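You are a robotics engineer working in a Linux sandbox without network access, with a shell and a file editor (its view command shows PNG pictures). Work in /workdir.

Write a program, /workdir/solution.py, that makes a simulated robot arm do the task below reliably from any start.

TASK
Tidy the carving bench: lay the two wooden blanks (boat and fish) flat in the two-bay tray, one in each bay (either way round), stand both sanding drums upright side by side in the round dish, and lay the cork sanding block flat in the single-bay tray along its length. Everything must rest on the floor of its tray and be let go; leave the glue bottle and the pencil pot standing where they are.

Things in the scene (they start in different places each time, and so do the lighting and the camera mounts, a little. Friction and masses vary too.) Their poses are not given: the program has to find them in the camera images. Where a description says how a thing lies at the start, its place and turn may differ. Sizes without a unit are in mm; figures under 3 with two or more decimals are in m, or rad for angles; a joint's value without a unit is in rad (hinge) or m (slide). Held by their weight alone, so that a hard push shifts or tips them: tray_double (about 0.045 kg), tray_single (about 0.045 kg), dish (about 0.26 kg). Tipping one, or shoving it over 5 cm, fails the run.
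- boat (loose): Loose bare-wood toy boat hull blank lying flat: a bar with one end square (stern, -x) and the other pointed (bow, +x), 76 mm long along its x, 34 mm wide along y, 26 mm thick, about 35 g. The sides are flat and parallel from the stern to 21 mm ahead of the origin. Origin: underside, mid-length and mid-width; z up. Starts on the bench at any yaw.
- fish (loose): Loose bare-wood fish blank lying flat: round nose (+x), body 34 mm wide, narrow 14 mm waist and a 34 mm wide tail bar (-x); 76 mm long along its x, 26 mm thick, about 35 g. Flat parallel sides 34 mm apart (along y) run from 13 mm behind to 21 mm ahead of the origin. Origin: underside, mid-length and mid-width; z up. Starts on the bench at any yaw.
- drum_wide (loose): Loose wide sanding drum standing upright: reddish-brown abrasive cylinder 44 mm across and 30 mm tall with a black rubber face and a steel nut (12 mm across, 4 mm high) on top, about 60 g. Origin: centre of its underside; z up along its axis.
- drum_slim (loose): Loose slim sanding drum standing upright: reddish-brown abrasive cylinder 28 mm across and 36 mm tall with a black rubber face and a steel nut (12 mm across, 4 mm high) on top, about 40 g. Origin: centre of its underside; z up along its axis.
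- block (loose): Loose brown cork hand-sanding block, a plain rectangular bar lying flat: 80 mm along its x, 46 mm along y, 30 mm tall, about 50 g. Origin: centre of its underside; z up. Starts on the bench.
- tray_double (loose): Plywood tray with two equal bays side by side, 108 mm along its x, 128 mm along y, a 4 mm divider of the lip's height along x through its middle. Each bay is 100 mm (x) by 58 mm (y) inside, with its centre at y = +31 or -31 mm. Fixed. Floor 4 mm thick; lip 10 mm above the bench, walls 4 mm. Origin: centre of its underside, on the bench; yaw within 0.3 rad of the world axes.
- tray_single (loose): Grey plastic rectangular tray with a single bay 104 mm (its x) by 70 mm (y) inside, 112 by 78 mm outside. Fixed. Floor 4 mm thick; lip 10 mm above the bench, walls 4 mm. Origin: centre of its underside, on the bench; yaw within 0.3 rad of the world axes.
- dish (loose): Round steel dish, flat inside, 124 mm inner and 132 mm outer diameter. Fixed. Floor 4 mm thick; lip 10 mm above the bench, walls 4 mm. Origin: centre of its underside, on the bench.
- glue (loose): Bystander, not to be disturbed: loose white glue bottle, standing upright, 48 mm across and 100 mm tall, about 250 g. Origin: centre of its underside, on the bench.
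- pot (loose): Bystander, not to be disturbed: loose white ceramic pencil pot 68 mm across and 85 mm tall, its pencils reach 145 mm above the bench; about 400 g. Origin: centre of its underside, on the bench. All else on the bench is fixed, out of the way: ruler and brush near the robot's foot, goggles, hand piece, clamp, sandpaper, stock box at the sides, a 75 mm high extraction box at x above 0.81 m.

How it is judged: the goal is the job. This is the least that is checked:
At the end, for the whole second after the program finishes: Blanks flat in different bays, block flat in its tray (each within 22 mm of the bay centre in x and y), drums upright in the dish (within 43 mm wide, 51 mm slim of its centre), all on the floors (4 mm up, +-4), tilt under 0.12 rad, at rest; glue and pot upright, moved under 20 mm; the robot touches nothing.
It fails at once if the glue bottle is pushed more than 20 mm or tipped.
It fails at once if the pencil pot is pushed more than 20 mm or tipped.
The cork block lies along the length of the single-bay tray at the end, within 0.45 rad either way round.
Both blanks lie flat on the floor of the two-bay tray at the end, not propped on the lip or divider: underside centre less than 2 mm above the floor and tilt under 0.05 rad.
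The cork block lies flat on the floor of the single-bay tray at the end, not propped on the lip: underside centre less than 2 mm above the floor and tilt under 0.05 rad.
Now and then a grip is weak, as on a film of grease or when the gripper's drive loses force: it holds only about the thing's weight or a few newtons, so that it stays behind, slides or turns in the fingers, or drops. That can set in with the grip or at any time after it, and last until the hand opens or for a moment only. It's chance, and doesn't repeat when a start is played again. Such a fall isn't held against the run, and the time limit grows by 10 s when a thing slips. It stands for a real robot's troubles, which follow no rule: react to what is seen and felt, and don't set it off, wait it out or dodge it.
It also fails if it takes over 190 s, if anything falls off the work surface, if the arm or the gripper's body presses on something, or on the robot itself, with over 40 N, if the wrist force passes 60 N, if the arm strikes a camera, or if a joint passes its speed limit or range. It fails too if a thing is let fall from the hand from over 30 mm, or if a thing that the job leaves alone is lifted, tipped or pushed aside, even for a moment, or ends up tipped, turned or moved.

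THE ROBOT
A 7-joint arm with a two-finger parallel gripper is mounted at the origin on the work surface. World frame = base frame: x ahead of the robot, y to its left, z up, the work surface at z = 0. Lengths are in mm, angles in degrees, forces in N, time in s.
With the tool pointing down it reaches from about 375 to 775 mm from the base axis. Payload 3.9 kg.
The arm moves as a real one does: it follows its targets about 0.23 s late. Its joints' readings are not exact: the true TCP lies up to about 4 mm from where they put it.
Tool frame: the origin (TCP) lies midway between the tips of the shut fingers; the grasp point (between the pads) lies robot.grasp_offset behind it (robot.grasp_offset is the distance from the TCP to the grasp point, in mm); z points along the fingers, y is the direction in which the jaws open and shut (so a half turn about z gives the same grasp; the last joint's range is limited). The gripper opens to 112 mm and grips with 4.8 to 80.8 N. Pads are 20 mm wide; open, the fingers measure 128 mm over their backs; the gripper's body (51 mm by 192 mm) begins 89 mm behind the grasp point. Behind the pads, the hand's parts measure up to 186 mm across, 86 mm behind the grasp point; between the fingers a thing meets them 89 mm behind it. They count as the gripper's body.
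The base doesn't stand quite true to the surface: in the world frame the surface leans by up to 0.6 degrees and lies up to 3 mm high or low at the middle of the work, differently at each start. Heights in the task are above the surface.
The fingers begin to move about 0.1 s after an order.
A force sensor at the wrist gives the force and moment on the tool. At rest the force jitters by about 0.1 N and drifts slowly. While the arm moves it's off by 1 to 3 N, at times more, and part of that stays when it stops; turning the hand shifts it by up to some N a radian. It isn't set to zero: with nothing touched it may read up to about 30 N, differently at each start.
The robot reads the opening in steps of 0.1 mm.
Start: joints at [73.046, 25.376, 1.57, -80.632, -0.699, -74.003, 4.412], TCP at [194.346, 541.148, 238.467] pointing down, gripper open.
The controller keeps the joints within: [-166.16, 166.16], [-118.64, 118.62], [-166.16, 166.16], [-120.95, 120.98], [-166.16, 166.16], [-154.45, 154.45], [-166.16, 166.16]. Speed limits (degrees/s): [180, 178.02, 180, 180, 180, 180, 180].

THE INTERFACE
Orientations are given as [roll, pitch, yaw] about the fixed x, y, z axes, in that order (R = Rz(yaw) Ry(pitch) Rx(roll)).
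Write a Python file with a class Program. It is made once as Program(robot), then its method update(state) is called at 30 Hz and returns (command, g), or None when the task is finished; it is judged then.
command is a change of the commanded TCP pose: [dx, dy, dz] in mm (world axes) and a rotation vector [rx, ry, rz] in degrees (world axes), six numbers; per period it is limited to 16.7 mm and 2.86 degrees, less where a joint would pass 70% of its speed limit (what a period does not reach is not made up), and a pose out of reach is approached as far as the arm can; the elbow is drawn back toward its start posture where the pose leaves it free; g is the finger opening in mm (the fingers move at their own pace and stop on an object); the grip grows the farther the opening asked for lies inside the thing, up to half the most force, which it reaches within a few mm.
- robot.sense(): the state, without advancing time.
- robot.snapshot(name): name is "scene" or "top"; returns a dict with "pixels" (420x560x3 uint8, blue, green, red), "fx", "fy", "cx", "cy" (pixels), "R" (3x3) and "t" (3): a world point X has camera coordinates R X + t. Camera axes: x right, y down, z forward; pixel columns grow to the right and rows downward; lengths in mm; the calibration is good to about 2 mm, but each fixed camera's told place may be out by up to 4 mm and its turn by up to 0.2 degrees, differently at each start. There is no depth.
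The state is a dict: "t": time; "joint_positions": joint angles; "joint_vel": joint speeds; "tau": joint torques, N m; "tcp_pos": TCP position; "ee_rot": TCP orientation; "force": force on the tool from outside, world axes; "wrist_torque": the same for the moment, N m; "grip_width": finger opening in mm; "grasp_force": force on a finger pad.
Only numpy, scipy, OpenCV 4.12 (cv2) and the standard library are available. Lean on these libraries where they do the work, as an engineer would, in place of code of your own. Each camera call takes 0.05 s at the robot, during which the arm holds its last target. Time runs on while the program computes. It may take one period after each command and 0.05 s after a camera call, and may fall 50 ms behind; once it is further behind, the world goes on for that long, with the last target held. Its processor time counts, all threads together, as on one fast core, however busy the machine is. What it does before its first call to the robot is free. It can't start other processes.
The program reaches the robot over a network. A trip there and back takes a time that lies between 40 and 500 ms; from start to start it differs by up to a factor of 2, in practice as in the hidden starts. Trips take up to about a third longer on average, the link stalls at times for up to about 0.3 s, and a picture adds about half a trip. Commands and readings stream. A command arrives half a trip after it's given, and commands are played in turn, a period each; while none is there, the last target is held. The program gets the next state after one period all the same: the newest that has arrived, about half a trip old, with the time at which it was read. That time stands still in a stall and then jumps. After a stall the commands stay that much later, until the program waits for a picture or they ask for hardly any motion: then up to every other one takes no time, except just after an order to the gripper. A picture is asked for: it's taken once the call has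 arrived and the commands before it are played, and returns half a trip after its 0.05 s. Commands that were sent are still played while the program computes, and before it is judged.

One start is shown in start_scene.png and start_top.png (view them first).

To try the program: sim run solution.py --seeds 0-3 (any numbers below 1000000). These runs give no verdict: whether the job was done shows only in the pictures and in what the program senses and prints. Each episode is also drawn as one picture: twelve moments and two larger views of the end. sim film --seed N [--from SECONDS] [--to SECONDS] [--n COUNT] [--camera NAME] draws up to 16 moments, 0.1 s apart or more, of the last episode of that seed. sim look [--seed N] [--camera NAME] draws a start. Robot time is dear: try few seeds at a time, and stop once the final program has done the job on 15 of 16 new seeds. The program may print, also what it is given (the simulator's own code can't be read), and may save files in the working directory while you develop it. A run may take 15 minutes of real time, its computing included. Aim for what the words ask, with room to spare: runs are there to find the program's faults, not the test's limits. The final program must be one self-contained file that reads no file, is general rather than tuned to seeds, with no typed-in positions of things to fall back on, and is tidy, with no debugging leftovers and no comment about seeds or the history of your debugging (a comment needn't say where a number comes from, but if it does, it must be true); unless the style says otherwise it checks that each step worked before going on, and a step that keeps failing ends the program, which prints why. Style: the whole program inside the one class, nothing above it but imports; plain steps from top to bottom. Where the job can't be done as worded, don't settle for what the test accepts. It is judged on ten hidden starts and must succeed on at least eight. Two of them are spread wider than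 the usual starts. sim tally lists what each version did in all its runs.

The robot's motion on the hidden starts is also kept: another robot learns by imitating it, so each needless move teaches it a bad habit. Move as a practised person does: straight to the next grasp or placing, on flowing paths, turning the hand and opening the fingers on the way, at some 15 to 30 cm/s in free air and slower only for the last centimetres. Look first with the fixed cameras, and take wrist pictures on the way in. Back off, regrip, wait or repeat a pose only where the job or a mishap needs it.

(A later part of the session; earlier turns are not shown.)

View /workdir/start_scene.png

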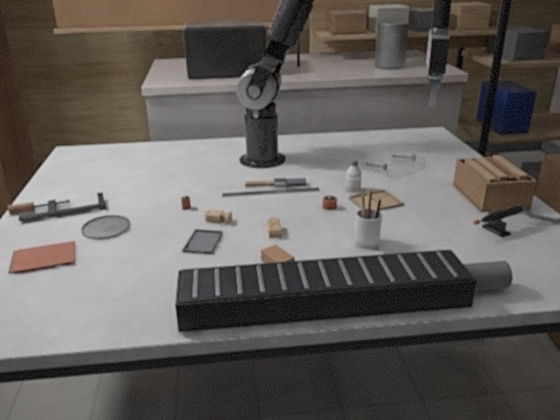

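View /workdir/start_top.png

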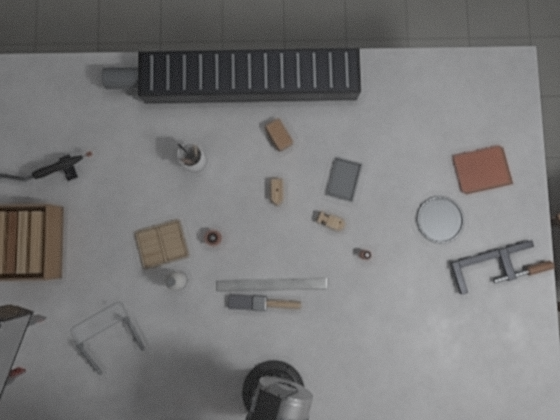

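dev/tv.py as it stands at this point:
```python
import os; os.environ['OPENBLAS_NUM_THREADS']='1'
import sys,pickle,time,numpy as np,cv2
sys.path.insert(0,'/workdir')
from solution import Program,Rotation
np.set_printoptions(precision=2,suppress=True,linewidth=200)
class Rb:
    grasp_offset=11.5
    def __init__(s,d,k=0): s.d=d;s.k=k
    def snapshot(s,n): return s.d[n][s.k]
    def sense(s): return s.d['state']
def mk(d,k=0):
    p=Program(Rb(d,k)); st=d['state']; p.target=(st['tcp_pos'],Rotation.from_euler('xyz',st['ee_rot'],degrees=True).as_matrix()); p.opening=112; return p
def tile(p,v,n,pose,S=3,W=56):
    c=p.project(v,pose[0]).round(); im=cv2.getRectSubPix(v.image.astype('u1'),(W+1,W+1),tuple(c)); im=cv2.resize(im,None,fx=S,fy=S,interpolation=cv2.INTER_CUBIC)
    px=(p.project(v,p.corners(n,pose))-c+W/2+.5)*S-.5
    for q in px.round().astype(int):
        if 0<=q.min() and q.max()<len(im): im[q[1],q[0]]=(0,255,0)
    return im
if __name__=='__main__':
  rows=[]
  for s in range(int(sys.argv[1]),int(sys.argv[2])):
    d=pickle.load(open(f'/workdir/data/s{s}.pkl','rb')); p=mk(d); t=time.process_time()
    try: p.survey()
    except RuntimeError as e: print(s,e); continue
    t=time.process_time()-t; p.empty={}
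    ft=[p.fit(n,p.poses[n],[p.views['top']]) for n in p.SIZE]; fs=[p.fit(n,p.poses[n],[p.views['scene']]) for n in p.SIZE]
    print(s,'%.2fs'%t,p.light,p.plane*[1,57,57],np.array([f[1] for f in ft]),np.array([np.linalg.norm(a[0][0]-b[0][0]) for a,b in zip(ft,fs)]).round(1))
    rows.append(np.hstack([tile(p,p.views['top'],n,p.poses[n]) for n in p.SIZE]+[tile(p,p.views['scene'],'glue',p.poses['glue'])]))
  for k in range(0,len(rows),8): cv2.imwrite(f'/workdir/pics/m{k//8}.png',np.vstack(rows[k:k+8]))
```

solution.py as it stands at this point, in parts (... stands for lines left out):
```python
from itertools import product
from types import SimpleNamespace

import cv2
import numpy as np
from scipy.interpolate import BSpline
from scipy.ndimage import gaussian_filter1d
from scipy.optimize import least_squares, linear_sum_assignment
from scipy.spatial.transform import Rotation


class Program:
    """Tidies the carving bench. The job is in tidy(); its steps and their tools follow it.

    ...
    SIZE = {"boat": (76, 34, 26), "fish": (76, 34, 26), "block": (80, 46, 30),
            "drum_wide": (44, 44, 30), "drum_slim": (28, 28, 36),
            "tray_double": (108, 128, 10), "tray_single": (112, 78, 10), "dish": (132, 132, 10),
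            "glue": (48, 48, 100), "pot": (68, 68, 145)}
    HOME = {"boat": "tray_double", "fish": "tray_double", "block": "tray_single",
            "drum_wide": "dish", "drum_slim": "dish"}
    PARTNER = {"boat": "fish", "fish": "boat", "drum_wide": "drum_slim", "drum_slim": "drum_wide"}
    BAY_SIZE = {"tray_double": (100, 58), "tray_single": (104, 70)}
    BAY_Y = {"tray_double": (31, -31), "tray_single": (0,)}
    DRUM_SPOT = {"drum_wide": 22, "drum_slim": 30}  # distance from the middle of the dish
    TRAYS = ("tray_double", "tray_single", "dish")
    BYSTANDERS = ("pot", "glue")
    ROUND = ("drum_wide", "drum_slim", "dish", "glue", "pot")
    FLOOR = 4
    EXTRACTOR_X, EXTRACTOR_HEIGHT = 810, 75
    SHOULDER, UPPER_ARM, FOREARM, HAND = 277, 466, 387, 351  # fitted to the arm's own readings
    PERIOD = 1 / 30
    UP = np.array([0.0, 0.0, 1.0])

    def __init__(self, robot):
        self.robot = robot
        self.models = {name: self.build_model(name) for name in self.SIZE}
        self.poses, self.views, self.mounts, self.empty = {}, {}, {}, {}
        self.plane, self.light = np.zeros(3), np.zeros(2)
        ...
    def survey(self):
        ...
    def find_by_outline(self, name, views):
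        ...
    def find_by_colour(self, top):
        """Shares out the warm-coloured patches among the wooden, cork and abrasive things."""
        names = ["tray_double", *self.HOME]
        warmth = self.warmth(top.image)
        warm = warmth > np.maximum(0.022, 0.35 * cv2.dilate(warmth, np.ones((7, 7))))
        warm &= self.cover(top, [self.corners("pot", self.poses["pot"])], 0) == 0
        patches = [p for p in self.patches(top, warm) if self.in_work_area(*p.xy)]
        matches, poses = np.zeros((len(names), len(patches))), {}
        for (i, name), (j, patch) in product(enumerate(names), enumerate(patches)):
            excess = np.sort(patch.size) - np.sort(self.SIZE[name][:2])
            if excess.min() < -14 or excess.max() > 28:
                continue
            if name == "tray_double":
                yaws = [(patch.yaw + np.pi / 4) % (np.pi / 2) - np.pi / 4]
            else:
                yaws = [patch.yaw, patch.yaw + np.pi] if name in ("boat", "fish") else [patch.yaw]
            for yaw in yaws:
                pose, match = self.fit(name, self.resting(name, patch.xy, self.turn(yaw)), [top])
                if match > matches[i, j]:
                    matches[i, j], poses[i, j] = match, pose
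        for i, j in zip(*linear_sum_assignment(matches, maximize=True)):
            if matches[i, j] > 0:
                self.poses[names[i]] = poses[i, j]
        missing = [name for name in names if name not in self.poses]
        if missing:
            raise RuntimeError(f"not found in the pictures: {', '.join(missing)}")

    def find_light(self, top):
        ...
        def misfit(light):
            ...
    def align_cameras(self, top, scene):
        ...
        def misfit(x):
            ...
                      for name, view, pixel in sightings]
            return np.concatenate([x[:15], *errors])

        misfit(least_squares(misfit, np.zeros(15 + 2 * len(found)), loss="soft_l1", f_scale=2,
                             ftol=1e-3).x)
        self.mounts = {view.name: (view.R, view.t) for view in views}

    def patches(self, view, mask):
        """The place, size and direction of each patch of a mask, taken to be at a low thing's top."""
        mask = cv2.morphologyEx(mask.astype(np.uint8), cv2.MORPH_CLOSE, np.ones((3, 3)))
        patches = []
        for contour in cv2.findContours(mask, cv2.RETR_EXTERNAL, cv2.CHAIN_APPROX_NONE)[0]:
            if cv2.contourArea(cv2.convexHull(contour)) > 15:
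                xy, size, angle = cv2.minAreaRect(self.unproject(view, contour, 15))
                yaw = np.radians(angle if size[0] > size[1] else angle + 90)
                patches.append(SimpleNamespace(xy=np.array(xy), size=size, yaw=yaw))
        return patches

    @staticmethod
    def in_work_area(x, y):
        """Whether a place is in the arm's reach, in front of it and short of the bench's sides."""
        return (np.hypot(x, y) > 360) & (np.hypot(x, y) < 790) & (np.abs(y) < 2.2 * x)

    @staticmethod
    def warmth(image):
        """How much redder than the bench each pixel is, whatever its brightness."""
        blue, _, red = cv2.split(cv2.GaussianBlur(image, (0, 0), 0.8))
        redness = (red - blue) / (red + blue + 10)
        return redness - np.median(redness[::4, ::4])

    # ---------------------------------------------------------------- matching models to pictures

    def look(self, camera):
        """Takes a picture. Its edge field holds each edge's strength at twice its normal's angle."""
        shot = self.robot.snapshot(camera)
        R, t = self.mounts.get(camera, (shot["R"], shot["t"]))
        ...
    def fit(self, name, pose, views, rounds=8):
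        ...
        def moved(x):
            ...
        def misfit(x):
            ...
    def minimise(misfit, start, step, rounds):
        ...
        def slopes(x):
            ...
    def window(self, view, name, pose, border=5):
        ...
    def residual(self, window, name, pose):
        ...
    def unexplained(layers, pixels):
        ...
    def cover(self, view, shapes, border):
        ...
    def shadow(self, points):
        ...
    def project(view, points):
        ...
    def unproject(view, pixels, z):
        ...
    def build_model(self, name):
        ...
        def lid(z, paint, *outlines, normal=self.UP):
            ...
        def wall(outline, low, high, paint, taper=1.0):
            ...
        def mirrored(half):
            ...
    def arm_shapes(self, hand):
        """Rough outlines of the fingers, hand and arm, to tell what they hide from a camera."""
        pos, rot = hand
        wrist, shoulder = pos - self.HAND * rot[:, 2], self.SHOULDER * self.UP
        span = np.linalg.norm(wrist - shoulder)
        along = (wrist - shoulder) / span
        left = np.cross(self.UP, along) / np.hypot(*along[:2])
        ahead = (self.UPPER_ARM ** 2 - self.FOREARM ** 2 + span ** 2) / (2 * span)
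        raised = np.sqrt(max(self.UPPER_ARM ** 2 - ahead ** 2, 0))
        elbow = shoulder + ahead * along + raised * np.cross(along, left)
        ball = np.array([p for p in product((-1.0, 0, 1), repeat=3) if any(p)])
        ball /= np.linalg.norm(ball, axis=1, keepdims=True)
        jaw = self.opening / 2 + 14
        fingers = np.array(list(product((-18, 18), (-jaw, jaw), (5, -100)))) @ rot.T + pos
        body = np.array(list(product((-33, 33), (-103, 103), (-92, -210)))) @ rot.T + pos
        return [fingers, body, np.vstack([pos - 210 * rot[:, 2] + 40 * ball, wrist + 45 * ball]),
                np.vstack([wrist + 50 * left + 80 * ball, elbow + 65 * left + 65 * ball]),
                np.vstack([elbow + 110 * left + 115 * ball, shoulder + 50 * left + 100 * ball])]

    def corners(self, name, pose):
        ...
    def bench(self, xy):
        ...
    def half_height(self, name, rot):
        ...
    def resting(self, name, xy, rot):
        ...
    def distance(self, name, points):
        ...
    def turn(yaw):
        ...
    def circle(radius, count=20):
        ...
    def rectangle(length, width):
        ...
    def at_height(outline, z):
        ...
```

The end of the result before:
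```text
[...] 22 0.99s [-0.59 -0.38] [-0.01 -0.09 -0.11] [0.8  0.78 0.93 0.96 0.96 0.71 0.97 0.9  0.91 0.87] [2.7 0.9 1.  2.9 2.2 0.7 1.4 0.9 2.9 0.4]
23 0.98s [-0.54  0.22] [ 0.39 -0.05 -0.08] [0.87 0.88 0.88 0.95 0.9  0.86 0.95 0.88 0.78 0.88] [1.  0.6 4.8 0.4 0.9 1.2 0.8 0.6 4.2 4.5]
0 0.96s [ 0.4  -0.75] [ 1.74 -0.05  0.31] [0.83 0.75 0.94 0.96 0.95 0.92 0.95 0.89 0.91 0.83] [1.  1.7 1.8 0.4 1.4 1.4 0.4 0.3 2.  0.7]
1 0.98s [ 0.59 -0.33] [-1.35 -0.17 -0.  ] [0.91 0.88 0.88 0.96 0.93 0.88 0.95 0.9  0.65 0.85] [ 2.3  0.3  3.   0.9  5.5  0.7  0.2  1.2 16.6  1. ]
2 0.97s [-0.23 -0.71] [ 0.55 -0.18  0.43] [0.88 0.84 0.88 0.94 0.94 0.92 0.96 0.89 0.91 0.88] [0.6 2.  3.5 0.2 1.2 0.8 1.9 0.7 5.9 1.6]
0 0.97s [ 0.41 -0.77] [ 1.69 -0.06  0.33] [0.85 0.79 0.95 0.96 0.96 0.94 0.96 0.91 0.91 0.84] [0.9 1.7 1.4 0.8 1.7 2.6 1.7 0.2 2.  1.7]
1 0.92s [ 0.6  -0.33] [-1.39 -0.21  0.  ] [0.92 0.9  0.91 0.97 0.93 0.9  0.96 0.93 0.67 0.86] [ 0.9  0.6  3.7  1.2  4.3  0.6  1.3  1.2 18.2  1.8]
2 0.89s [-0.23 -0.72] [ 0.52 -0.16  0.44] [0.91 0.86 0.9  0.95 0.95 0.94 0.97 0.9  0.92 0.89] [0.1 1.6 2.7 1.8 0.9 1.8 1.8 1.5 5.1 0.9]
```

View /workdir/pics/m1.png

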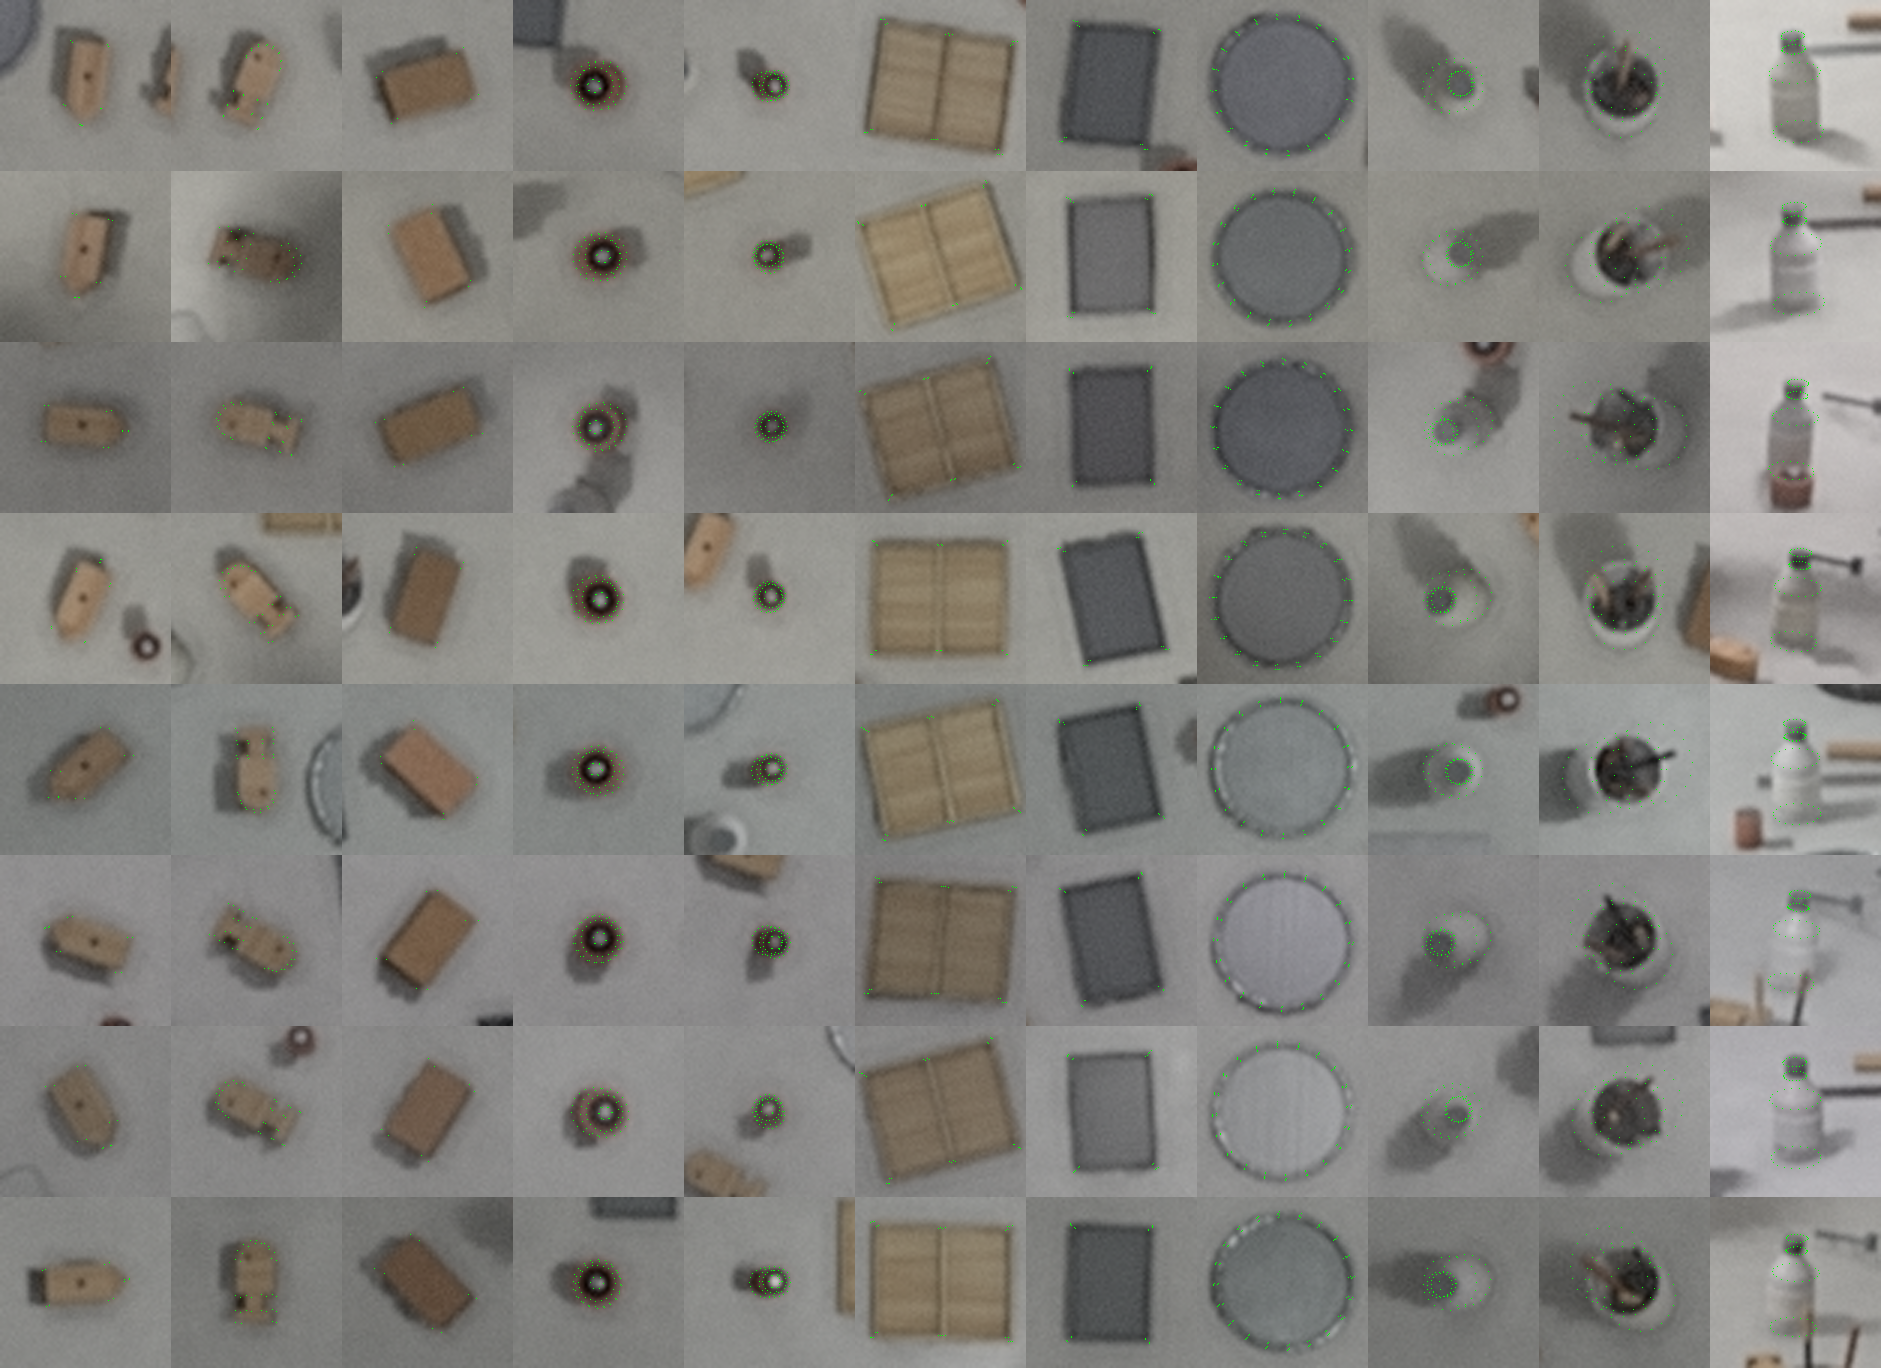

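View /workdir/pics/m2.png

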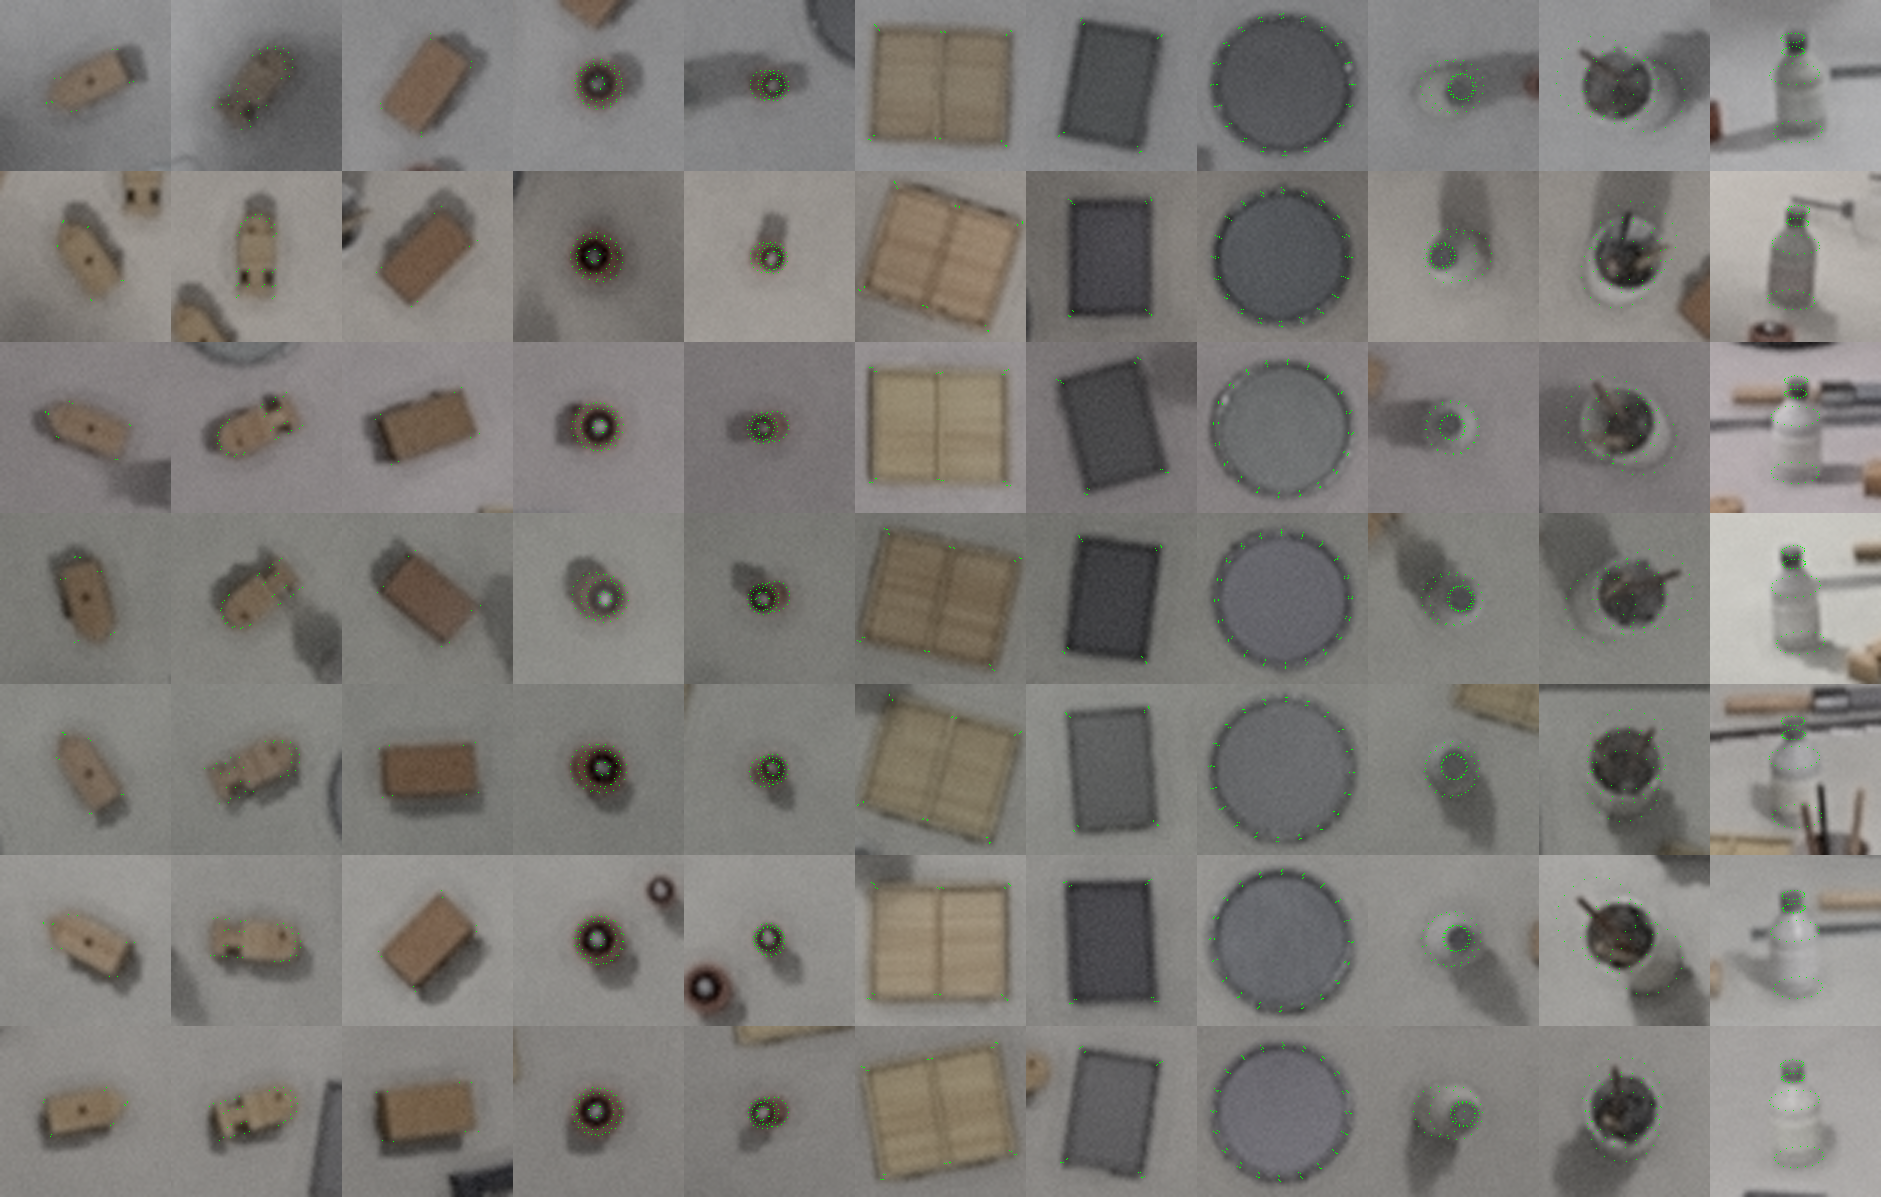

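```bash
cd /workdir; cat > dev/ed.py <<'E'
class F:
    def __init__(s,f): s.f=f; s.t=open(f).read()
    def __call__(s,a,b):
        assert s.t.count(a)==1,(s.t.count(a),a)
        s.t=s.t.replace(a,b); open(s.f,'w').write(s.t)
E
cat > dev/job.txt <<'E'
    def __init__(self, robot):
        cv2.setNumThreads(1)
        self.robot = robot
        self.models = {name: self.build_model(name) for name in self.SIZE}
        self.poses, self.views, self.mounts, self.empty = {}, {}, {}, {}
        self.plane, self.light, self.offset = np.zeros(3), np.zeros(2), np.zeros(3)
        self.unchecked = {}  # the plans of things put down but not yet seen from above
        self.offset_equations = [(0.6 * np.eye(2), np.zeros(2))]
        self.tries = dict.fromkeys(self.HOME, 0)
        self.state = robot.sense()
        self.target, self.opening = self.hand(), self.state["grip_width"]
        self.steps = self.tidy()

    def update(self, state):
        self.state = state
        try:
            return next(self.steps, None)
        except RuntimeError as reason:
            print(f"Stopped: {reason}.")
            return None

    # ---------------------------------------------------------------- the job

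    def tidy(self):
        self.survey()
        while self.left_out():
            yield from self.put_away(self.choose_next())
            if self.unchecked and not self.left_out():
                yield from self.stand_back([self.poses[name][0] for name in self.unchecked])
                for name in self.check_placed():
                    yield from self.find_again(name)
        print("The bench is tidy.")

    def put_away(self, name):
        """One try at one thing. After a mishap it leaves the poses up to date for the next try."""
        if self.tries[name] == 5:
            raise RuntimeError(f"the {name} is not in its place after five tries")
        plan = self.plan(name)

        yield from self.follow(self.route(plan.pick, name, plan.opening), plan.opening)
        misplaced = self.check_placed()
        for other in misplaced:
            yield from self.find_again(other)
        if misplaced:
            return

        self.tries[name] += 1
        mishap = yield from self.grip(plan)
        if not mishap:
            mishap = yield from self.carry(name, plan)
        if not mishap:
            mishap = yield from self.set_down(plan)
        yield from self.release(plan)

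        if mishap:
            print(f"{name}: {mishap}; looking for it again.")
            yield from self.find_again(name)
        else:
            self.unchecked[name] = plan

    def grip(self, plan):
        """Closes the fingers on the thing. Returns what went wrong, if anything."""
        if not (yield from self.wait(self.arrived, 2.0)):
            self.target = self.hand()
            if np.linalg.norm(self.target[:3] - plan.pick[:3]) > 7:
                return "the hand did not get to it"
        self.opening = plan.width - 6
        if not (yield from self.wait(lambda: self.state["grasp_force"] > 15, 1.6, steady=3)):
            return "the fingers got no firm hold"
        if abs(self.state["grip_width"] - plan.width) > 3:
            return f"the fingers stopped at {self.state['grip_width']:.0f} mm, not {plan.width}"
        return None

    def carry(self, name, plan):
        """Takes the thing to just above its place. Returns what went wrong, if anything."""
        plan.place[:2] += plan.carry_over @ (self.target - plan.pick)[:2]
        plan.offset = self.offset[:2].copy()
        path = self.route(plan.place + [0, 0, 5, 0, 0], name, plan.width, holding=True)
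        self.poses[name] = plan.goal
        for command in self.follow(path, self.opening, end_speed=self.CREEP):
            if self.lost(plan):
                self.poses[name] = self.resting(name, self.hand()[:2], np.eye(3))
                return "it slipped out of the fingers"
            yield command
        return None

    def set_down(self, plan):
        """Lowers the thing until the wrist feels the floor. Returns what went wrong, if anything."""
        forces = []
        for _ in range(75):
            if self.lost(plan):
                return "it slipped out of the fingers"
            forces.append(self.state["force"][2])
            if self.hand()[2] < plan.place[2] + 15 and forces[-1] - np.median(forces) > 4:
                yield self.command(np.r_[self.target[:2], self.hand()[2], self.target[3:]])
                return None
            depth = self.CREEP * self.PERIOD * (self.target[2] > plan.place[2] - 9)
            yield self.command(self.target - [0, 0, depth, 0, 0])
        return "no floor was felt under it"

    def release(self, plan):
        """Opens the fingers just far enough to come away freely."""
        self.opening = min(max(plan.width, self.state["grip_width"]) + 12, 110)
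        if not (yield from self.wait(lambda: self.state["grip_width"] > self.opening - 9, 3.0)):
            raise RuntimeError("the fingers do not open")

    def check_placed(self):
        """Looks at what was put down, unless the arm hides it. Returns the things that lie wrong."""
        visible = [name for name in self.unchecked if self.in_view(self.poses[name][0], self.target, 40)]
        top = self.look("top") if visible else None
        misplaced = []
        for name in visible:
            plan = self.unchecked.pop(name)
            self.poses[name], match = self.fit(name, plan.goal, [top])
            if match < 0.5 or not self.is_home(name):
                print(f"{name}: not seen lying in its place; looking for it again.")
                misplaced.append(name)
            else:
                self.learn_offset(plan, self.poses[name][0][:2] - plan.goal[0][:2])
        return misplaced

    def learn_offset(self, plan, miss):
        """Updates the offset between cameras and arm from how far a thing landed off its goal."""
        effect = np.eye(2) - plan.carry_over
        if np.linalg.norm(miss) < 12:
            self.offset_equations.append((effect, effect @ plan.offset - miss))
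            left, right = zip(*self.offset_equations)
            offset = np.linalg.lstsq(np.vstack(left), np.hstack(right), rcond=None)[0]
            self.target[:2] -= offset - self.offset[:2]
            self.offset[:2] = offset

    def find_again(self, name):
        """Clears the view of a thing that got away, and finds it once it lies still."""
        self.unchecked.pop(name, None)
        radius, before = 90, None
        for _ in range(8):
            yield from self.stand_back([self.poses[name][0]], radius)
            pose = self.search(name, self.look("top"), self.look("scene"))
            if pose is None:
                radius += 120
                continue
            self.poses[name] = pose
            later, match = self.fit(name, pose, [self.look("top")])
            if match > 0.45 and np.linalg.norm(later[0] - pose[0]) < 3:
                return
        raise RuntimeError(f"the {name} cannot be found lying still on the bench")

    def stand_back(self, places, radius=50):
        """Withdraws the hand the shortest way that lets the top camera see around some places."""
        here = self.target
        azimuth = np.arctan2(here[1], here[0])
        if here[2] > 45 and all(self.in_view(place, here, radius) for place in places):
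            return
        stops = [np.array([r * np.cos(a), r * np.sin(a), 120, here[3] + a - azimuth, 0])
                 for r in (440, 520, 600, 680) for a in np.linspace(-1.3, 1.3, 27)]
        for stop in sorted(stops, key=lambda stop: np.linalg.norm(stop[:2] - here[:2])):
            if abs(stop[1]) > 480 or self.crowding(stop[None], None, self.opening)[0] > 0:
                stop[2] = 175
            if all(self.in_view(place, stop, radius) for place in places):
                break
        yield from self.follow(self.route(stop, None, self.opening), self.opening)
        yield from self.wait(lambda: self.arrived(25), 2.0)

    # ---------------------------------------------------------------- deciding

    def left_out(self):
        return [name for name in self.HOME if not self.is_home(name)]

    def is_home(self, name):
        """Whether a thing is right way up and wholly inside a bay of its tray."""
        tray = self.HOME[name]
        (pos, rot), (middle, axes) = self.poses[name], self.poses[tray]
        if rot[2, 2] < 0.9:
            return False
        if tray == "dish":
            return abs(np.linalg.norm((pos - middle)[:2]) - self.DRUM_SPOT[name]) < 15
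        outline = ((self.corners(name, (pos, rot)) - middle) @ axes)[:, :2]
        return any((np.abs(outline - [0, y]) < np.array(self.BAY_SIZE[tray]) / 2 - 1).all()
                   for y in self.BAY_Y[tray])

    def choose_next(self):
        """A thing lying badly in a tray, or else the first in the order with least empty travel."""
        def travel(order):
            starts = [self.target[:3]] + [self.poses[self.HOME[name]][0] for name in order]
            return sum(np.linalg.norm(self.poses[name][0] - start) for name, start in zip(order, starts))

        in_the_way = [name for name in self.left_out()
                      if any(self.distance(tray, self.poses[name][0]) < 20 for tray in self.TRAYS)]
        return min(permutations(in_the_way or self.left_out()), key=travel)[0]

    def goals(self, name):
        """The poses in which a thing may be put down, given where its partner is."""
        tray, partner = self.HOME[name], self.PARTNER.get(name)
        middle, axes = self.poses[tray]
        taken = (self.poses[partner][0] - middle)[:2] if partner and self.is_home(partner) else None
        if tray == "dish":
            spots = self.circle(self.DRUM_SPOT[name], 8)
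            if taken is not None:
                out = np.linalg.norm(taken)
                spots = [-taken / out * max(self.DRUM_SPOT[name], 47 - out)]
            turns = [self.turn(yaw) for yaw in np.arange(12) * np.pi / 6]
        else:
            spots = [y * axes[:2, 1] for y in self.BAY_Y[tray]]
            spots = [spot for spot in spots if taken is None or spot @ taken < 0]
            turns = [axes, axes @ self.turn(np.pi)]
        return [self.resting(name, middle[:2] + spot, turn) for spot in spots for turn in turns]

    def grasps(self, name):
        """The ways to hold a thing across its middle: yaw, tilt, width held and a cost for each."""
        rot, (length, width, height) = self.poses[name][1], self.SIZE[name]
        if name not in self.ROUND:
            jaws = [(rot[:, 1], width, 0), (rot[:, 0], length, 3 if name == "block" else 40)]
        elif abs(rot[2, 2]) > 0.9:
            jaws = [(np.r_[jaw, 0], width, 0) for jaw in self.circle(1, 12)[:6]]
        else:
            jaws = [(np.cross(rot[:, 2], self.UP), width, 0)]
        return [(np.arctan2(jaw[1], jaw[0]) + side, tilt, held, cost + 8 * abs(tilt))
                for jaw, held, cost in jaws if abs(jaw[2]) < 0.1
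                for side in np.array([-1.5, -0.5, 0.5, 1.5]) * np.pi
                for tilt in np.radians([0, -15, 15, -30, 30, -45, 45])]

    def plan(self, name):
        """Chooses the grasp and the goal that leave the hand room and need the least turning."""
        pos, rot = self.poses[name]
        goals = self.goals(name)
        if name in self.ROUND and rot[2, 2] > 0.9:
            rot = np.eye(3)
        spots, turns = map(np.array, zip(*goals))
        best = SimpleNamespace(cost=np.inf)
        for yaw, tilt, width, cost in sorted(self.grasps(name), key=lambda grasp: grasp[3]):
            cost += 0.8 * abs(yaw - self.target[3])
            tool = self.tool(np.array([0, 0, 0, yaw, tilt]))
            ends = turns @ rot.T @ tool
            usable = np.flatnonzero((np.abs(ends[:, 2, 1]) < 0.05) & (ends[:, 2, 2] < -0.7))
            if cost > best.cost or not len(usable) or abs(yaw - np.arctan2(pos[1], pos[0])) > self.TWIST:
                continue
            ends = ends[usable]
            swings = (np.arctan2(ends[:, 1, 0], ends[:, 0, 0]) - yaw + np.pi) % (2 * np.pi) - np.pi
            # The fingertips stay high enough on the thing to clear a tray's lip.
            half = min(self.half_height(name, rot), self.half_height(name, turns[0]))
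            depth = (half - 10 - 5 * abs(np.sin(tilt))) / np.cos(tilt)
            pick = np.r_[pos + depth * tool[:, 2], yaw, tilt]
            places = np.c_[spots[usable] + depth * ends[:, :, 2], yaw + swings, -np.arcsin(ends[:, 2, 0])]
            at_pick, opening = min((self.crowding(pick[None], name, width + gap)[0] + (30 - gap) / 4,
                                    width + gap) for gap in (30, 22, 14))
            if cost + at_pick > best.cost:
                continue
            at_places = self.crowding(places, name, width + 12)
            costs = cost + at_pick + at_places + np.abs(swings)
            i = costs.argmin()
            if costs[i] < best.cost:
                # The jaws centre a thing, but an error along the pads is carried over to its place.
                carry_over = np.outer(self.turn(places[i, 3])[:2, 0], self.turn(yaw)[:2, 0])
                best = SimpleNamespace(cost=costs[i], crowding=max(at_pick, at_places[i]), pick=pick,
                                       place=places[i], goal=goals[usable[i]], width=width,
                                       opening=opening, carry_over=carry_over)
        if best.cost == np.inf or best.crowding > 60:
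            raise RuntimeError(f"the hand has no safe way to move the {name}")
        return best

    def crowding(self, hands, name, opening, load=None):
        """For each hand, a cost for being near things (but the named one) or the arm's limits."""
        fingers = [(x * (10 + 0.08 * z), y * (opening / 2 + 8 + 0.05 * z), -z)
                   for x in (-1, 0, 1) for y in (-1, 1) for z in (0, 25, 50, 75)]
        body = list(product((-26, 26), np.linspace(-96, 96, 9), (-98, -125, -155, -195)))
        points = np.vstack([fingers, body] + ([] if load is None else [load]))
        tools = self.tool(hands)
        points = points @ tools.transpose(0, 2, 1) + hands[:, None, :3]
        cost = np.zeros(len(hands))
        for other, (pos, _) in self.poses.items():
            near = np.linalg.norm(hands[:, :2] - pos[:2], axis=1) < (260 if other in self.BYSTANDERS else 150)
            if other != name and near.any():
                margin, weight = (20, 2) if other in self.BYSTANDERS else (3, 1) if other in self.TRAYS else (12, 1)
                cost[near] += weight * np.maximum(margin - self.distance(other, points[near]).min(axis=1), 0)
        to_extractor = np.maximum(self.EXTRACTOR_X - points[..., 0], points[..., 2] - self.EXTRACTOR_HEIGHT)
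        span = np.linalg.norm(hands[:, :3] - self.HAND * tools[:, :, 2] - self.SHOULDER * self.UP, axis=1)
        twist = np.abs(hands[:, 3] - np.arctan2(hands[:, 1], hands[:, 0]))
        excess = [15 - to_extractor.min(axis=1), 430 - span, span - 810, 300 * (twist - self.TWIST)]
        return cost + np.maximum(excess, 0).sum(axis=0)

    def route(self, end, name, opening, holding=False):
        """A smooth path up, across and down to a hand pose, as low and straight as there is room for."""
        start, load = self.target, None
        if holding:
            pos, rot = self.poses[name]
            box = np.array(list(product((-0.5, 0, 0.5), (-0.5, 0, 0.5), (-0.5, 0.5)))) * self.SIZE[name]
            load = (box @ rot.T + pos - start[:3]) @ self.tool(start)
        way = end[:2] - start[:2]
        aside = np.array([-way[1], way[0]]) / max(np.linalg.norm(way), 100)
        corner = min(0.3, 60 / (np.linalg.norm(way) + 1))
        shares = np.array([0, 0, 0, corner, 0.5, 1 - corner, 1, 1, 1, 1])
        knots = np.r_[0, 0, 0, np.linspace(0, 1, len(shares) - 2), 1, 1, 1]
        paths = []
        for height, bow in product((70, 100, 140, 190, 230), (0, 40, -40, 80, -80, 130, -130, 200, -200)):
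            guides = start + np.outer(shares, end - start)
            guides[:, :2] += np.outer(4 * shares * (1 - shares), bow * aside)
            guides[2:-3, 2] = np.maximum(guides[2:-3, 2], height)
            guides[1, 2] = (start[2] + guides[2, 2]) / 2
            guides[-3:-1, 2] = end[2] + np.array([0.55, 0.2]) * (guides[-4, 2] - end[2])
            path = BSpline(knots, guides, 3)(np.linspace(0, 1, 241))
            paths.append((np.linalg.norm(np.diff(path[:, :3], axis=0), axis=1).sum(), path))
        best, least = None, np.inf
        opening = max(opening, self.opening)
        at_ends = self.crowding(np.array([start, end]), name, opening, load)
        for length, path in sorted(paths, key=lambda entry: entry[0]):
            if length < least:
                # Right above the two ends, no path has more room than the ends themselves.
                above = np.linalg.norm(path[::4, None, :2] - [start[:2], end[:2]], axis=2) < 4
                cost = length + 25 * np.max(self.crowding(path[::4], name, opening, load) - above @ at_ends)
                if cost < least:
                    best, least = path, cost
        return best

    def in_view(self, place, hand, radius):
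        """Whether the arm, with its hand at a pose, leaves a circle open to the top camera."""
        top = self.views["top"]
        circle = self.cover(top, [place + self.at_height(self.circle(radius), 0)], 0)
        return not (circle & self.cover(top, self.arm_shapes(hand), 0)).any()

    # ---------------------------------------------------------------- moving

    def follow(self, path, opening, end_speed=0.0):
        """Runs along a path, slower in bends and at the end; sets the opening once under way."""
        moves = np.diff(path, axis=0)
        lengths = np.maximum(np.linalg.norm(moves[:, :3], axis=1),
                             np.linalg.norm(moves[:, 3:], axis=1) * self.SPEED / self.TURN_RATE) + 1e-6
        along = np.r_[0, np.cumsum(lengths)]
        bend = np.linalg.norm(np.diff(moves[:, :3] / lengths[:, None], axis=0), axis=1) / lengths[1:]
        limits = np.r_[0, np.sqrt(2 * self.ACCELERATION / (bend + 1e-9)), end_speed]
        limits = np.minimum(limits, np.minimum(self.SPEED, 35 + 4 * (along[-1] - along)))
        speeds = np.sqrt(np.min(limits ** 2 + 2 * self.ACCELERATION * np.abs(along - along[:, None]), axis=1))
        times = np.r_[0, np.cumsum(2 * lengths / (speeds[1:] + speeds[:-1]))]
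        for time in np.arange(self.PERIOD, times[-1] + self.PERIOD, self.PERIOD):
            if np.interp(time, times, along) > min(40, along[-1] / 4):
                self.opening = opening
            yield self.command(np.array([np.interp(time, times, column) for column in path.T]))

    def wait(self, condition, seconds, steady=1):
        """Holds still until a condition has held for some periods. Returns whether it did in time."""
        count = 0
        for _ in range(round(seconds / self.PERIOD)):
            count = count + 1 if condition() else 0
            if count == steady:
                return True
            yield self.command(self.target)
        return False

    def command(self, target):
        """The command that takes the arm's target to a new hand pose."""
        turn = Rotation.from_matrix(self.tool(target) @ self.tool(self.target).T)
        step = np.r_[target[:3] - self.target[:3], turn.as_rotvec(degrees=True)]
        self.target = target.copy()
        return step.tolist(), float(self.opening)

    def hand(self):
        """The hand's pose as last read: x, y, z, yaw, and tilt about the line of the jaws."""
        pos, (_, tilt, yaw) = self.state["tcp_pos"] - self.offset, np.radians(self.state["ee_rot"])
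        azimuth = np.arctan2(pos[1], pos[0])
        return np.r_[pos, azimuth + (yaw - azimuth + np.pi) % (2 * np.pi) - np.pi, tilt]

    def arrived(self, within=2.5):
        return np.linalg.norm(self.hand()[:3] - self.target[:3]) < within

    def lost(self, plan):
        return self.state["grip_width"] < plan.width - 4

    @staticmethod
    def tool(hand):
        """The tool's rotation matrix for one hand pose or for many."""
        return Rotation.from_euler("ZY", hand[..., 3:]).as_matrix() * [1, -1, -1]

E
cd dev; python3 - <<'E'
from ed import F
r=F('head.txt')
r("import product","import permutations, product")
r("from scipy.ndimage import gaussian_filter1d\n","")
r("    PERIOD = 1 / 30\n","""    TWIST = 2.4  # the most that the hand's yaw may differ from the arm's direction
    SPEED, CREEP, ACCELERATION, TURN_RATE = 270, 10, 700, 1.25
    PERIOD = 1 / 30
""")
r=F('vision.txt')
r("(5, 5), 0.8)","(5, 5), 0.95)")
r("        pos, rot = hand\n","        pos, rot = hand[:3], self.tool(hand)\n")
r('''        warmth = self.warmth(top.image)
        warm = warmth > np.maximum(0.022, 0.35 * cv2.dilate(warmth, np.ones((7, 7))))
''','''        warm = self.stands_out(self.warmth(top.image))
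        warm &= self.cover(top, [self.at_height(self.rectangle(1800, 1150), 0)], 0) > 0
''')
r('''    @staticmethod
    def warmth(''','''    @staticmethod
    def stands_out(warmth):
        """A mask of what is clearly warm, and of small spots that are warmer than their surroundings."""
        spots = cv2.morphologyEx(warmth, cv2.MORPH_TOPHAT, np.ones((21, 21)))
        return (warmth > 0.07) | (spots > np.maximum(0.02, 0.35 * cv2.dilate(warmth, np.ones((7, 7)))))

    @staticmethod
    def warmth(''')
r('''    def patches(''','''    def search(self, name, top, scene):
        """Finds a thing, whichever way up, where the bench has changed. Returns its pose or None."""
        shapes = [self.corners(other, self.poses[other]) for other in self.HOME if other != name]
        known = top.hidden | self.cover(top, shapes, 1)
        warmer = self.stands_out(self.warmth(top.image) - self.warmth(self.empty["top"]))
        places = [patch.xy for patch in self.patches(top, warmer & (known == 0))]
        places = sorted(places, key=lambda xy: np.linalg.norm(xy - self.poses[name][0][:2]))[:3]
        # Wood on plywood does not show by its colour, so that tray is searched all over.
        middle, axes = self.poses["tray_double"]
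        on_tray = [(middle + axes @ [x, y, 0])[:2] for x in (-36, 0, 36) for y in (-54, -18, 18, 54)]
        turns = [self.turn(yaw) for yaw in np.arange(1 if name in self.ROUND else 12) * np.pi / 6]
        best, most = None, 0.45
        for place in places + on_tray:
            if most > 0.7:
                break
            window = self.window(top, name, self.resting(name, place, np.eye(3)), 12)
            if window.seen > 0.3:
                starts = [self.resting(name, place + shift, turn)
                          for shift in product((-12, 0, 12), repeat=2) for turn in turns]
                start = min(starts, key=lambda pose: np.sum(self.residual(window, name, pose) ** 2))
                pose, match = self.fit(name, start, [top])
                if match > most:
                    best, most = pose, match
        return best

    def patches(''')
E
cd ..; cat dev/head.txt dev/job.txt dev/vision.txt > solution.py
cat > dev/wrap.txt <<'E'

import pickle,os,time
np.set_printoptions(precision=1,suppress=True,linewidth=200)
_P=Program
class Program(_P):
    def __init__(s,r):
        s.log=[];s.shots=[];s.ph=''; super().__init__(r)
    def update(s,st):
        c=super().update(st); s.log.append((s.ph,st,s.target.copy()+np.r_[s.offset,0,0],s.opening))
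        if c is None:
            f='r%d'%(time.time_ns()//1000%10**9); out=[]
            if s.empty:
              v=[s.look('top'),s.look('scene')]
              for n in s.HOME:
                p,m=s.fit(n,s.poses[n],v); mid,ax=s.poses[s.HOME[n]]; l=(p[0]-mid)@ax; r=ax.T@p[1]
                out.append(f"{n} r{np.hypot(*l[:2]):.0f} m{m:.2f}" if n in s.ROUND else f"{n} {l[:2]} {np.degrees(np.arctan(r[1,0]/r[0,0])):.0f}d m{m:.2f}")
            print('END',f,' | '.join(out))
            pickle.dump(dict(log=s.log,shots=s.shots,poses=s.poses,empty={k:v.astype('u1') for k,v in s.empty.items()},plane=s.plane,light=s.light),open(f'/workdir/data/{f}.pkl','wb'))
        return c
    def look(s,c):
        v=super().look(c); s.shots.append(dict(name=c,time=s.state['t'],image=v.image.astype('u1'),K=v.K,R=v.R,t=v.t,hidden=v.hidden,poses=dict(s.poses))); return v
    def fit(s,*a,**k):
        r=super().fit(*a,**k); s.m=r[1]; return r
    def search(s,n,*a):
        r=super().search(n,*a); print('  search',n,round(s.state['t'],1),r and (r[0],r[1][2])); return r
    def plan(s,n):
        p=super().plan(n); s.ph='go'
        if p.cost>4 or s.tries[n]: print(f"{s.state['t']:.1f} plan {n} cost {p.cost:.1f} crowd {p.crowding:.1f} w {p.width} o {p.opening}",p.pick*[1,1,1,57.3,57.3],p.place*[1,1,1,57.3,57.3])
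        return p
    def learn_offset(s,p,miss):
        super().learn_offset(p,miss)
        if np.abs(miss).max()>4 or s.m<.65: print('  miss',miss,'match %.2f'%s.m,'off',s.offset[:2])
    def grip(s,*a): s.ph='grip'; return super().grip(*a)
    def carry(s,*a): s.ph='carry'; return super().carry(*a)
    def set_down(s,*a): s.ph='down'; return super().set_down(*a)
    def release(s,*a): s.ph='rel'; return super().release(*a)
    def stand_back(s,*a): s.ph='back'; return super().stand_back(*a)
E
cat > dev/run.sh <<'E'
cd /workdir; cat solution.py dev/wrap.txt $2 > dev/logged.py; sim run dev/logged.py --seeds $1 | sed 's/(forces smoothed[^)]*)//' | grep -v 'printed:' | tee -a dev/runs.log
E
cat > dev/tp.py <<'E'
from tv import *
for s in range(24):
    d=pickle.load(open(f'/workdir/data/s{s}.pkl','rb')); p=Program(Rb(d)); p.survey(); o=[]
    while p.left_out():
        t=time.process_time(); n=p.choose_next(); pl=p.plan(n); a=p.route(pl.pick,n,pl.opening); t=time.process_time()-t
        ca=p.crowding(a,n,pl.opening).max();k=len(list(p.follow(a,50))); b=p.route(pl.place+[0,0,5,0,0],n,pl.width,True);cb=p.crowding(b,n,pl.width).max(); c=np.array([x[0] for x in p.follow(b,50)]); p.poses[n]=pl.goal
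        o.append(f"{n[-4:]} {t:.2f}s c{pl.crowding:.0f}/{ca:.0f}/{cb:.0f} w{pl.width} t{pl.pick[4]*57.3:.0f} h{b[:,2].max():.0f}")
    print(s,' | '.join(o))
E
sed -i 's/; st=d\[.state.\]; p.target=.*; return p/; return p/' dev/tv.py; python3 dev/tp.py
```

```text
0 wide 0.02s c0/0/0 w44 t0 h70 | lock 0.01s c0/0/0 w46 t0 h70 | fish 0.01s c0/0/0 w34 t0 h140 | slim 0.01s c0/0/0 w28 t0 h70 | boat 0.01s c0/0/0 w34 t0 h70
1 boat 0.01s c0/0/0 w34 t0 h70 | fish 0.01s c0/0/0 w34 t0 h70 | lock 0.01s c0/13/0 w46 t0 h70 | slim 0.02s c0/0/0 w28 t0 h70 | wide 0.01s c0/0/0 w44 t0 h70
2 fish 0.01s c0/0/0 w34 t0 h70 | slim 0.03s c0/0/0 w28 t0 h70 | wide 0.02s c0/0/0 w44 t0 h70 | lock 0.01s c0/0/0 w46 t0 h70 | boat 0.01s c0/0/0 w34 t0 h70
3 wide 0.02s c0/0/0 w44 t0 h70 | slim 0.01s c0/0/0 w28 t0 h70 | lock 0.01s c0/0/0 w46 t0 h70 | fish 0.01s c0/0/0 w34 t0 h70 | boat 0.01s c0/0/0 w34 t0 h70
4 lock 0.01s c0/0/0 w80 t0 h190 | fish 0.01s c6/12/6 w34 t0 h70 | slim 0.02s c0/0/0 w28 t0 h70 | wide 0.01s c0/0/0 w44 t0 h70 | boat 0.01s c19/19/19 w34 t-30 h140
5 boat 0.01s c0/0/0 w34 t0 h70 | slim 0.02s c0/0/0 w28 t0 h70 | lock 0.01s c0/0/0 w80 t0 h70 | wide 0.01s c0/7/0 w44 t0 h70 | fish 0.01s c0/0/0 w34 t0 h70
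6 fish 0.01s c0/0/0 w34 t0 h70 | lock 0.01s c0/0/0 w46 t0 h70 | boat 0.01s c0/0/0 w34 t0 h70 | wide 0.02s c0/12/0 w44 t0 h70 | slim 0.01s c0/0/0 w28 t0 h70
7 fish 0.01s c0/0/0 w34 t0 h70 | boat 0.02s c33/0/33 w34 t15 h100 | lock 0.02s c0/46/0 w46 t0 h70 | wide 0.02s c0/0/0 w44 t0 h70 | slim 0.01s c0/0/0 w28 t0 h70
8 wide 0.02s c0/0/0 w44 t0 h70 | fish 0.01s c21/21/21 w34 t0 h100 | slim 0.02s c0/0/0 w28 t0 h140 | boat 0.01s c0/0/0 w34 t0 h70 | lock 0.01s c0/13/0 w46 t0 h70
9 fish 0.01s c0/0/0 w34 t0 h70 | boat 0.01s c0/0/0 w34 t0 h70 | slim 0.03s c0/4/0 w28 t0 h70 | wide 0.01s c0/0/0 w44 t0 h70 | lock 0.01s c0/0/0 w46 t0 h70
10 wide 0.04s c0/0/0 w44 t0 h70 | fish 0.01s c0/0/0 w34 t0 h70 | boat 0.01s c0/0/0 w34 t0 h70 | lock 0.01s c0/13/0 w46 t0 h70 | slim 0.03s c0/0/0 w28 t-15 h70
11 slim 0.02s c0/0/0 w28 t0 h70 | fish 0.01s c23/23/23 w34 t0 h70 | boat 0.01s c0/0/0 w34 t0 h70 | lock 0.02s c0/23/0 w80 t0 h70 | wide 0.01s c0/7/0 w44 t0 h70
12 boat 0.01s c0/0/0 w34 t0 h70 | wide 0.03s c0/0/0 w44 t0 h70 | slim 0.02s c0/0/0 w28 t0 h70 | lock 0.01s c0/0/0 w46 t0 h70 | fish 0.01s c0/0/0 w34 t0 h70
13 fish 0.01s c0/0/0 w34 t0 h70 | lock 0.01s c0/0/0 w80 t0 h70 | wide 0.02s c0/7/0 w44 t0 h70 | slim 0.01s c0/0/0 w28 t0 h70 | boat 0.01s c0/0/0 w34 t0 h70
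14 slim 0.03s c0/0/0 w28 t0 h70 | lock 0.01s c0/0/0 w46 t0 h70 | wide 0.02s c0/0/0 w44 t0 h70 | boat 0.01s c0/0/0 w34 t0 h70 | fish 0.01s c0/0/0 w34 t0 h70
15 boat 0.01s c0/0/0 w34 t0 h70 | fish 0.01s c0/0/0 w34 t0 h70 | lock 0.01s c0/13/0 w46 t0 h70 | wide 0.03s c0/0/0 w44 t0 h70 | slim 0.02s c0/0/0 w28 t0 h70
16 lock 0.01s c0/0/0 w46 t15 h100 | fish 0.01s c0/0/0 w34 t0 h70 | slim 0.02s c0/0/0 w28 t0 h70 | wide 0.01s c0/0/0 w44 t0 h70 | boat 0.01s c0/0/0 w34 t0 h70
17 fish 0.01s c0/0/0 w34 t0 h70 | boat 0.01s c0/0/0 w34 t0 h70 | lock 0.01s c0/13/0 w46 t0 h70 | wide 0.02s c0/0/0 w44 t0 h70 | slim 0.02s c0/0/0 w28 t0 h70
18 boat 0.01s c1/1/0 w34 t0 h70 | lock 0.03s c0/0/0 w46 t15 h190 | fish 0.01s c0/0/0 w34 t0 h70 | slim 0.02s c0/4/0 w28 t0 h70 | wide 0.01s c0/0/0 w44 t0 h70
19 slim 0.02s c0/0/0 w28 t0 h70 | boat 0.01s c0/0/0 w34 t0 h70 | wide 0.02s c0/0/0 w44 t0 h70 | fish 0.01s c0/0/0 w34 t0 h70 | lock 0.01s c0/13/0 w46 t0 h140
20 slim 0.02s c0/0/0 w28 t0 h70 | wide 0.02s c0/0/0 w44 t0 h70 | lock 0.01s c0/0/0 w46 t0 h70 | fish 0.02s c15/15/15 w34 t-15 h70 | boat 0.01s c0/0/0 w34 t0 h70
21 fish 0.01s c0/0/0 w34 t0 h70 | slim 0.02s c0/0/0 w28 t0 h70 | boat 0.01s c0/0/0 w34 t0 h70 | lock 0.01s c0/23/0 w80 t0 h70 | wide 0.03s c0/7/0 w44 t0 h140
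22 boat 0.01s c0/0/0 w34 t0 h70 | wide 0.02s c0/0/0 w44 t0 h70 | slim 0.02s c0/0/0 w28 t0 h70 | fish 0.01s c0/0/0 w34 t0 h70 | lock 0.01s c0/13/0 w46 t0 h70
23 slim 0.02s c0/0/0 w28 t0 h70 | boat 0.01s c0/0/0 w34 t0 h70 | lock 0.01s c0/0/0 w46 t0 h70 | fish 0.01s c0/0/0 w34 t0 h70 | wide 0.02s c0/12/0 w44 t0 h70
```

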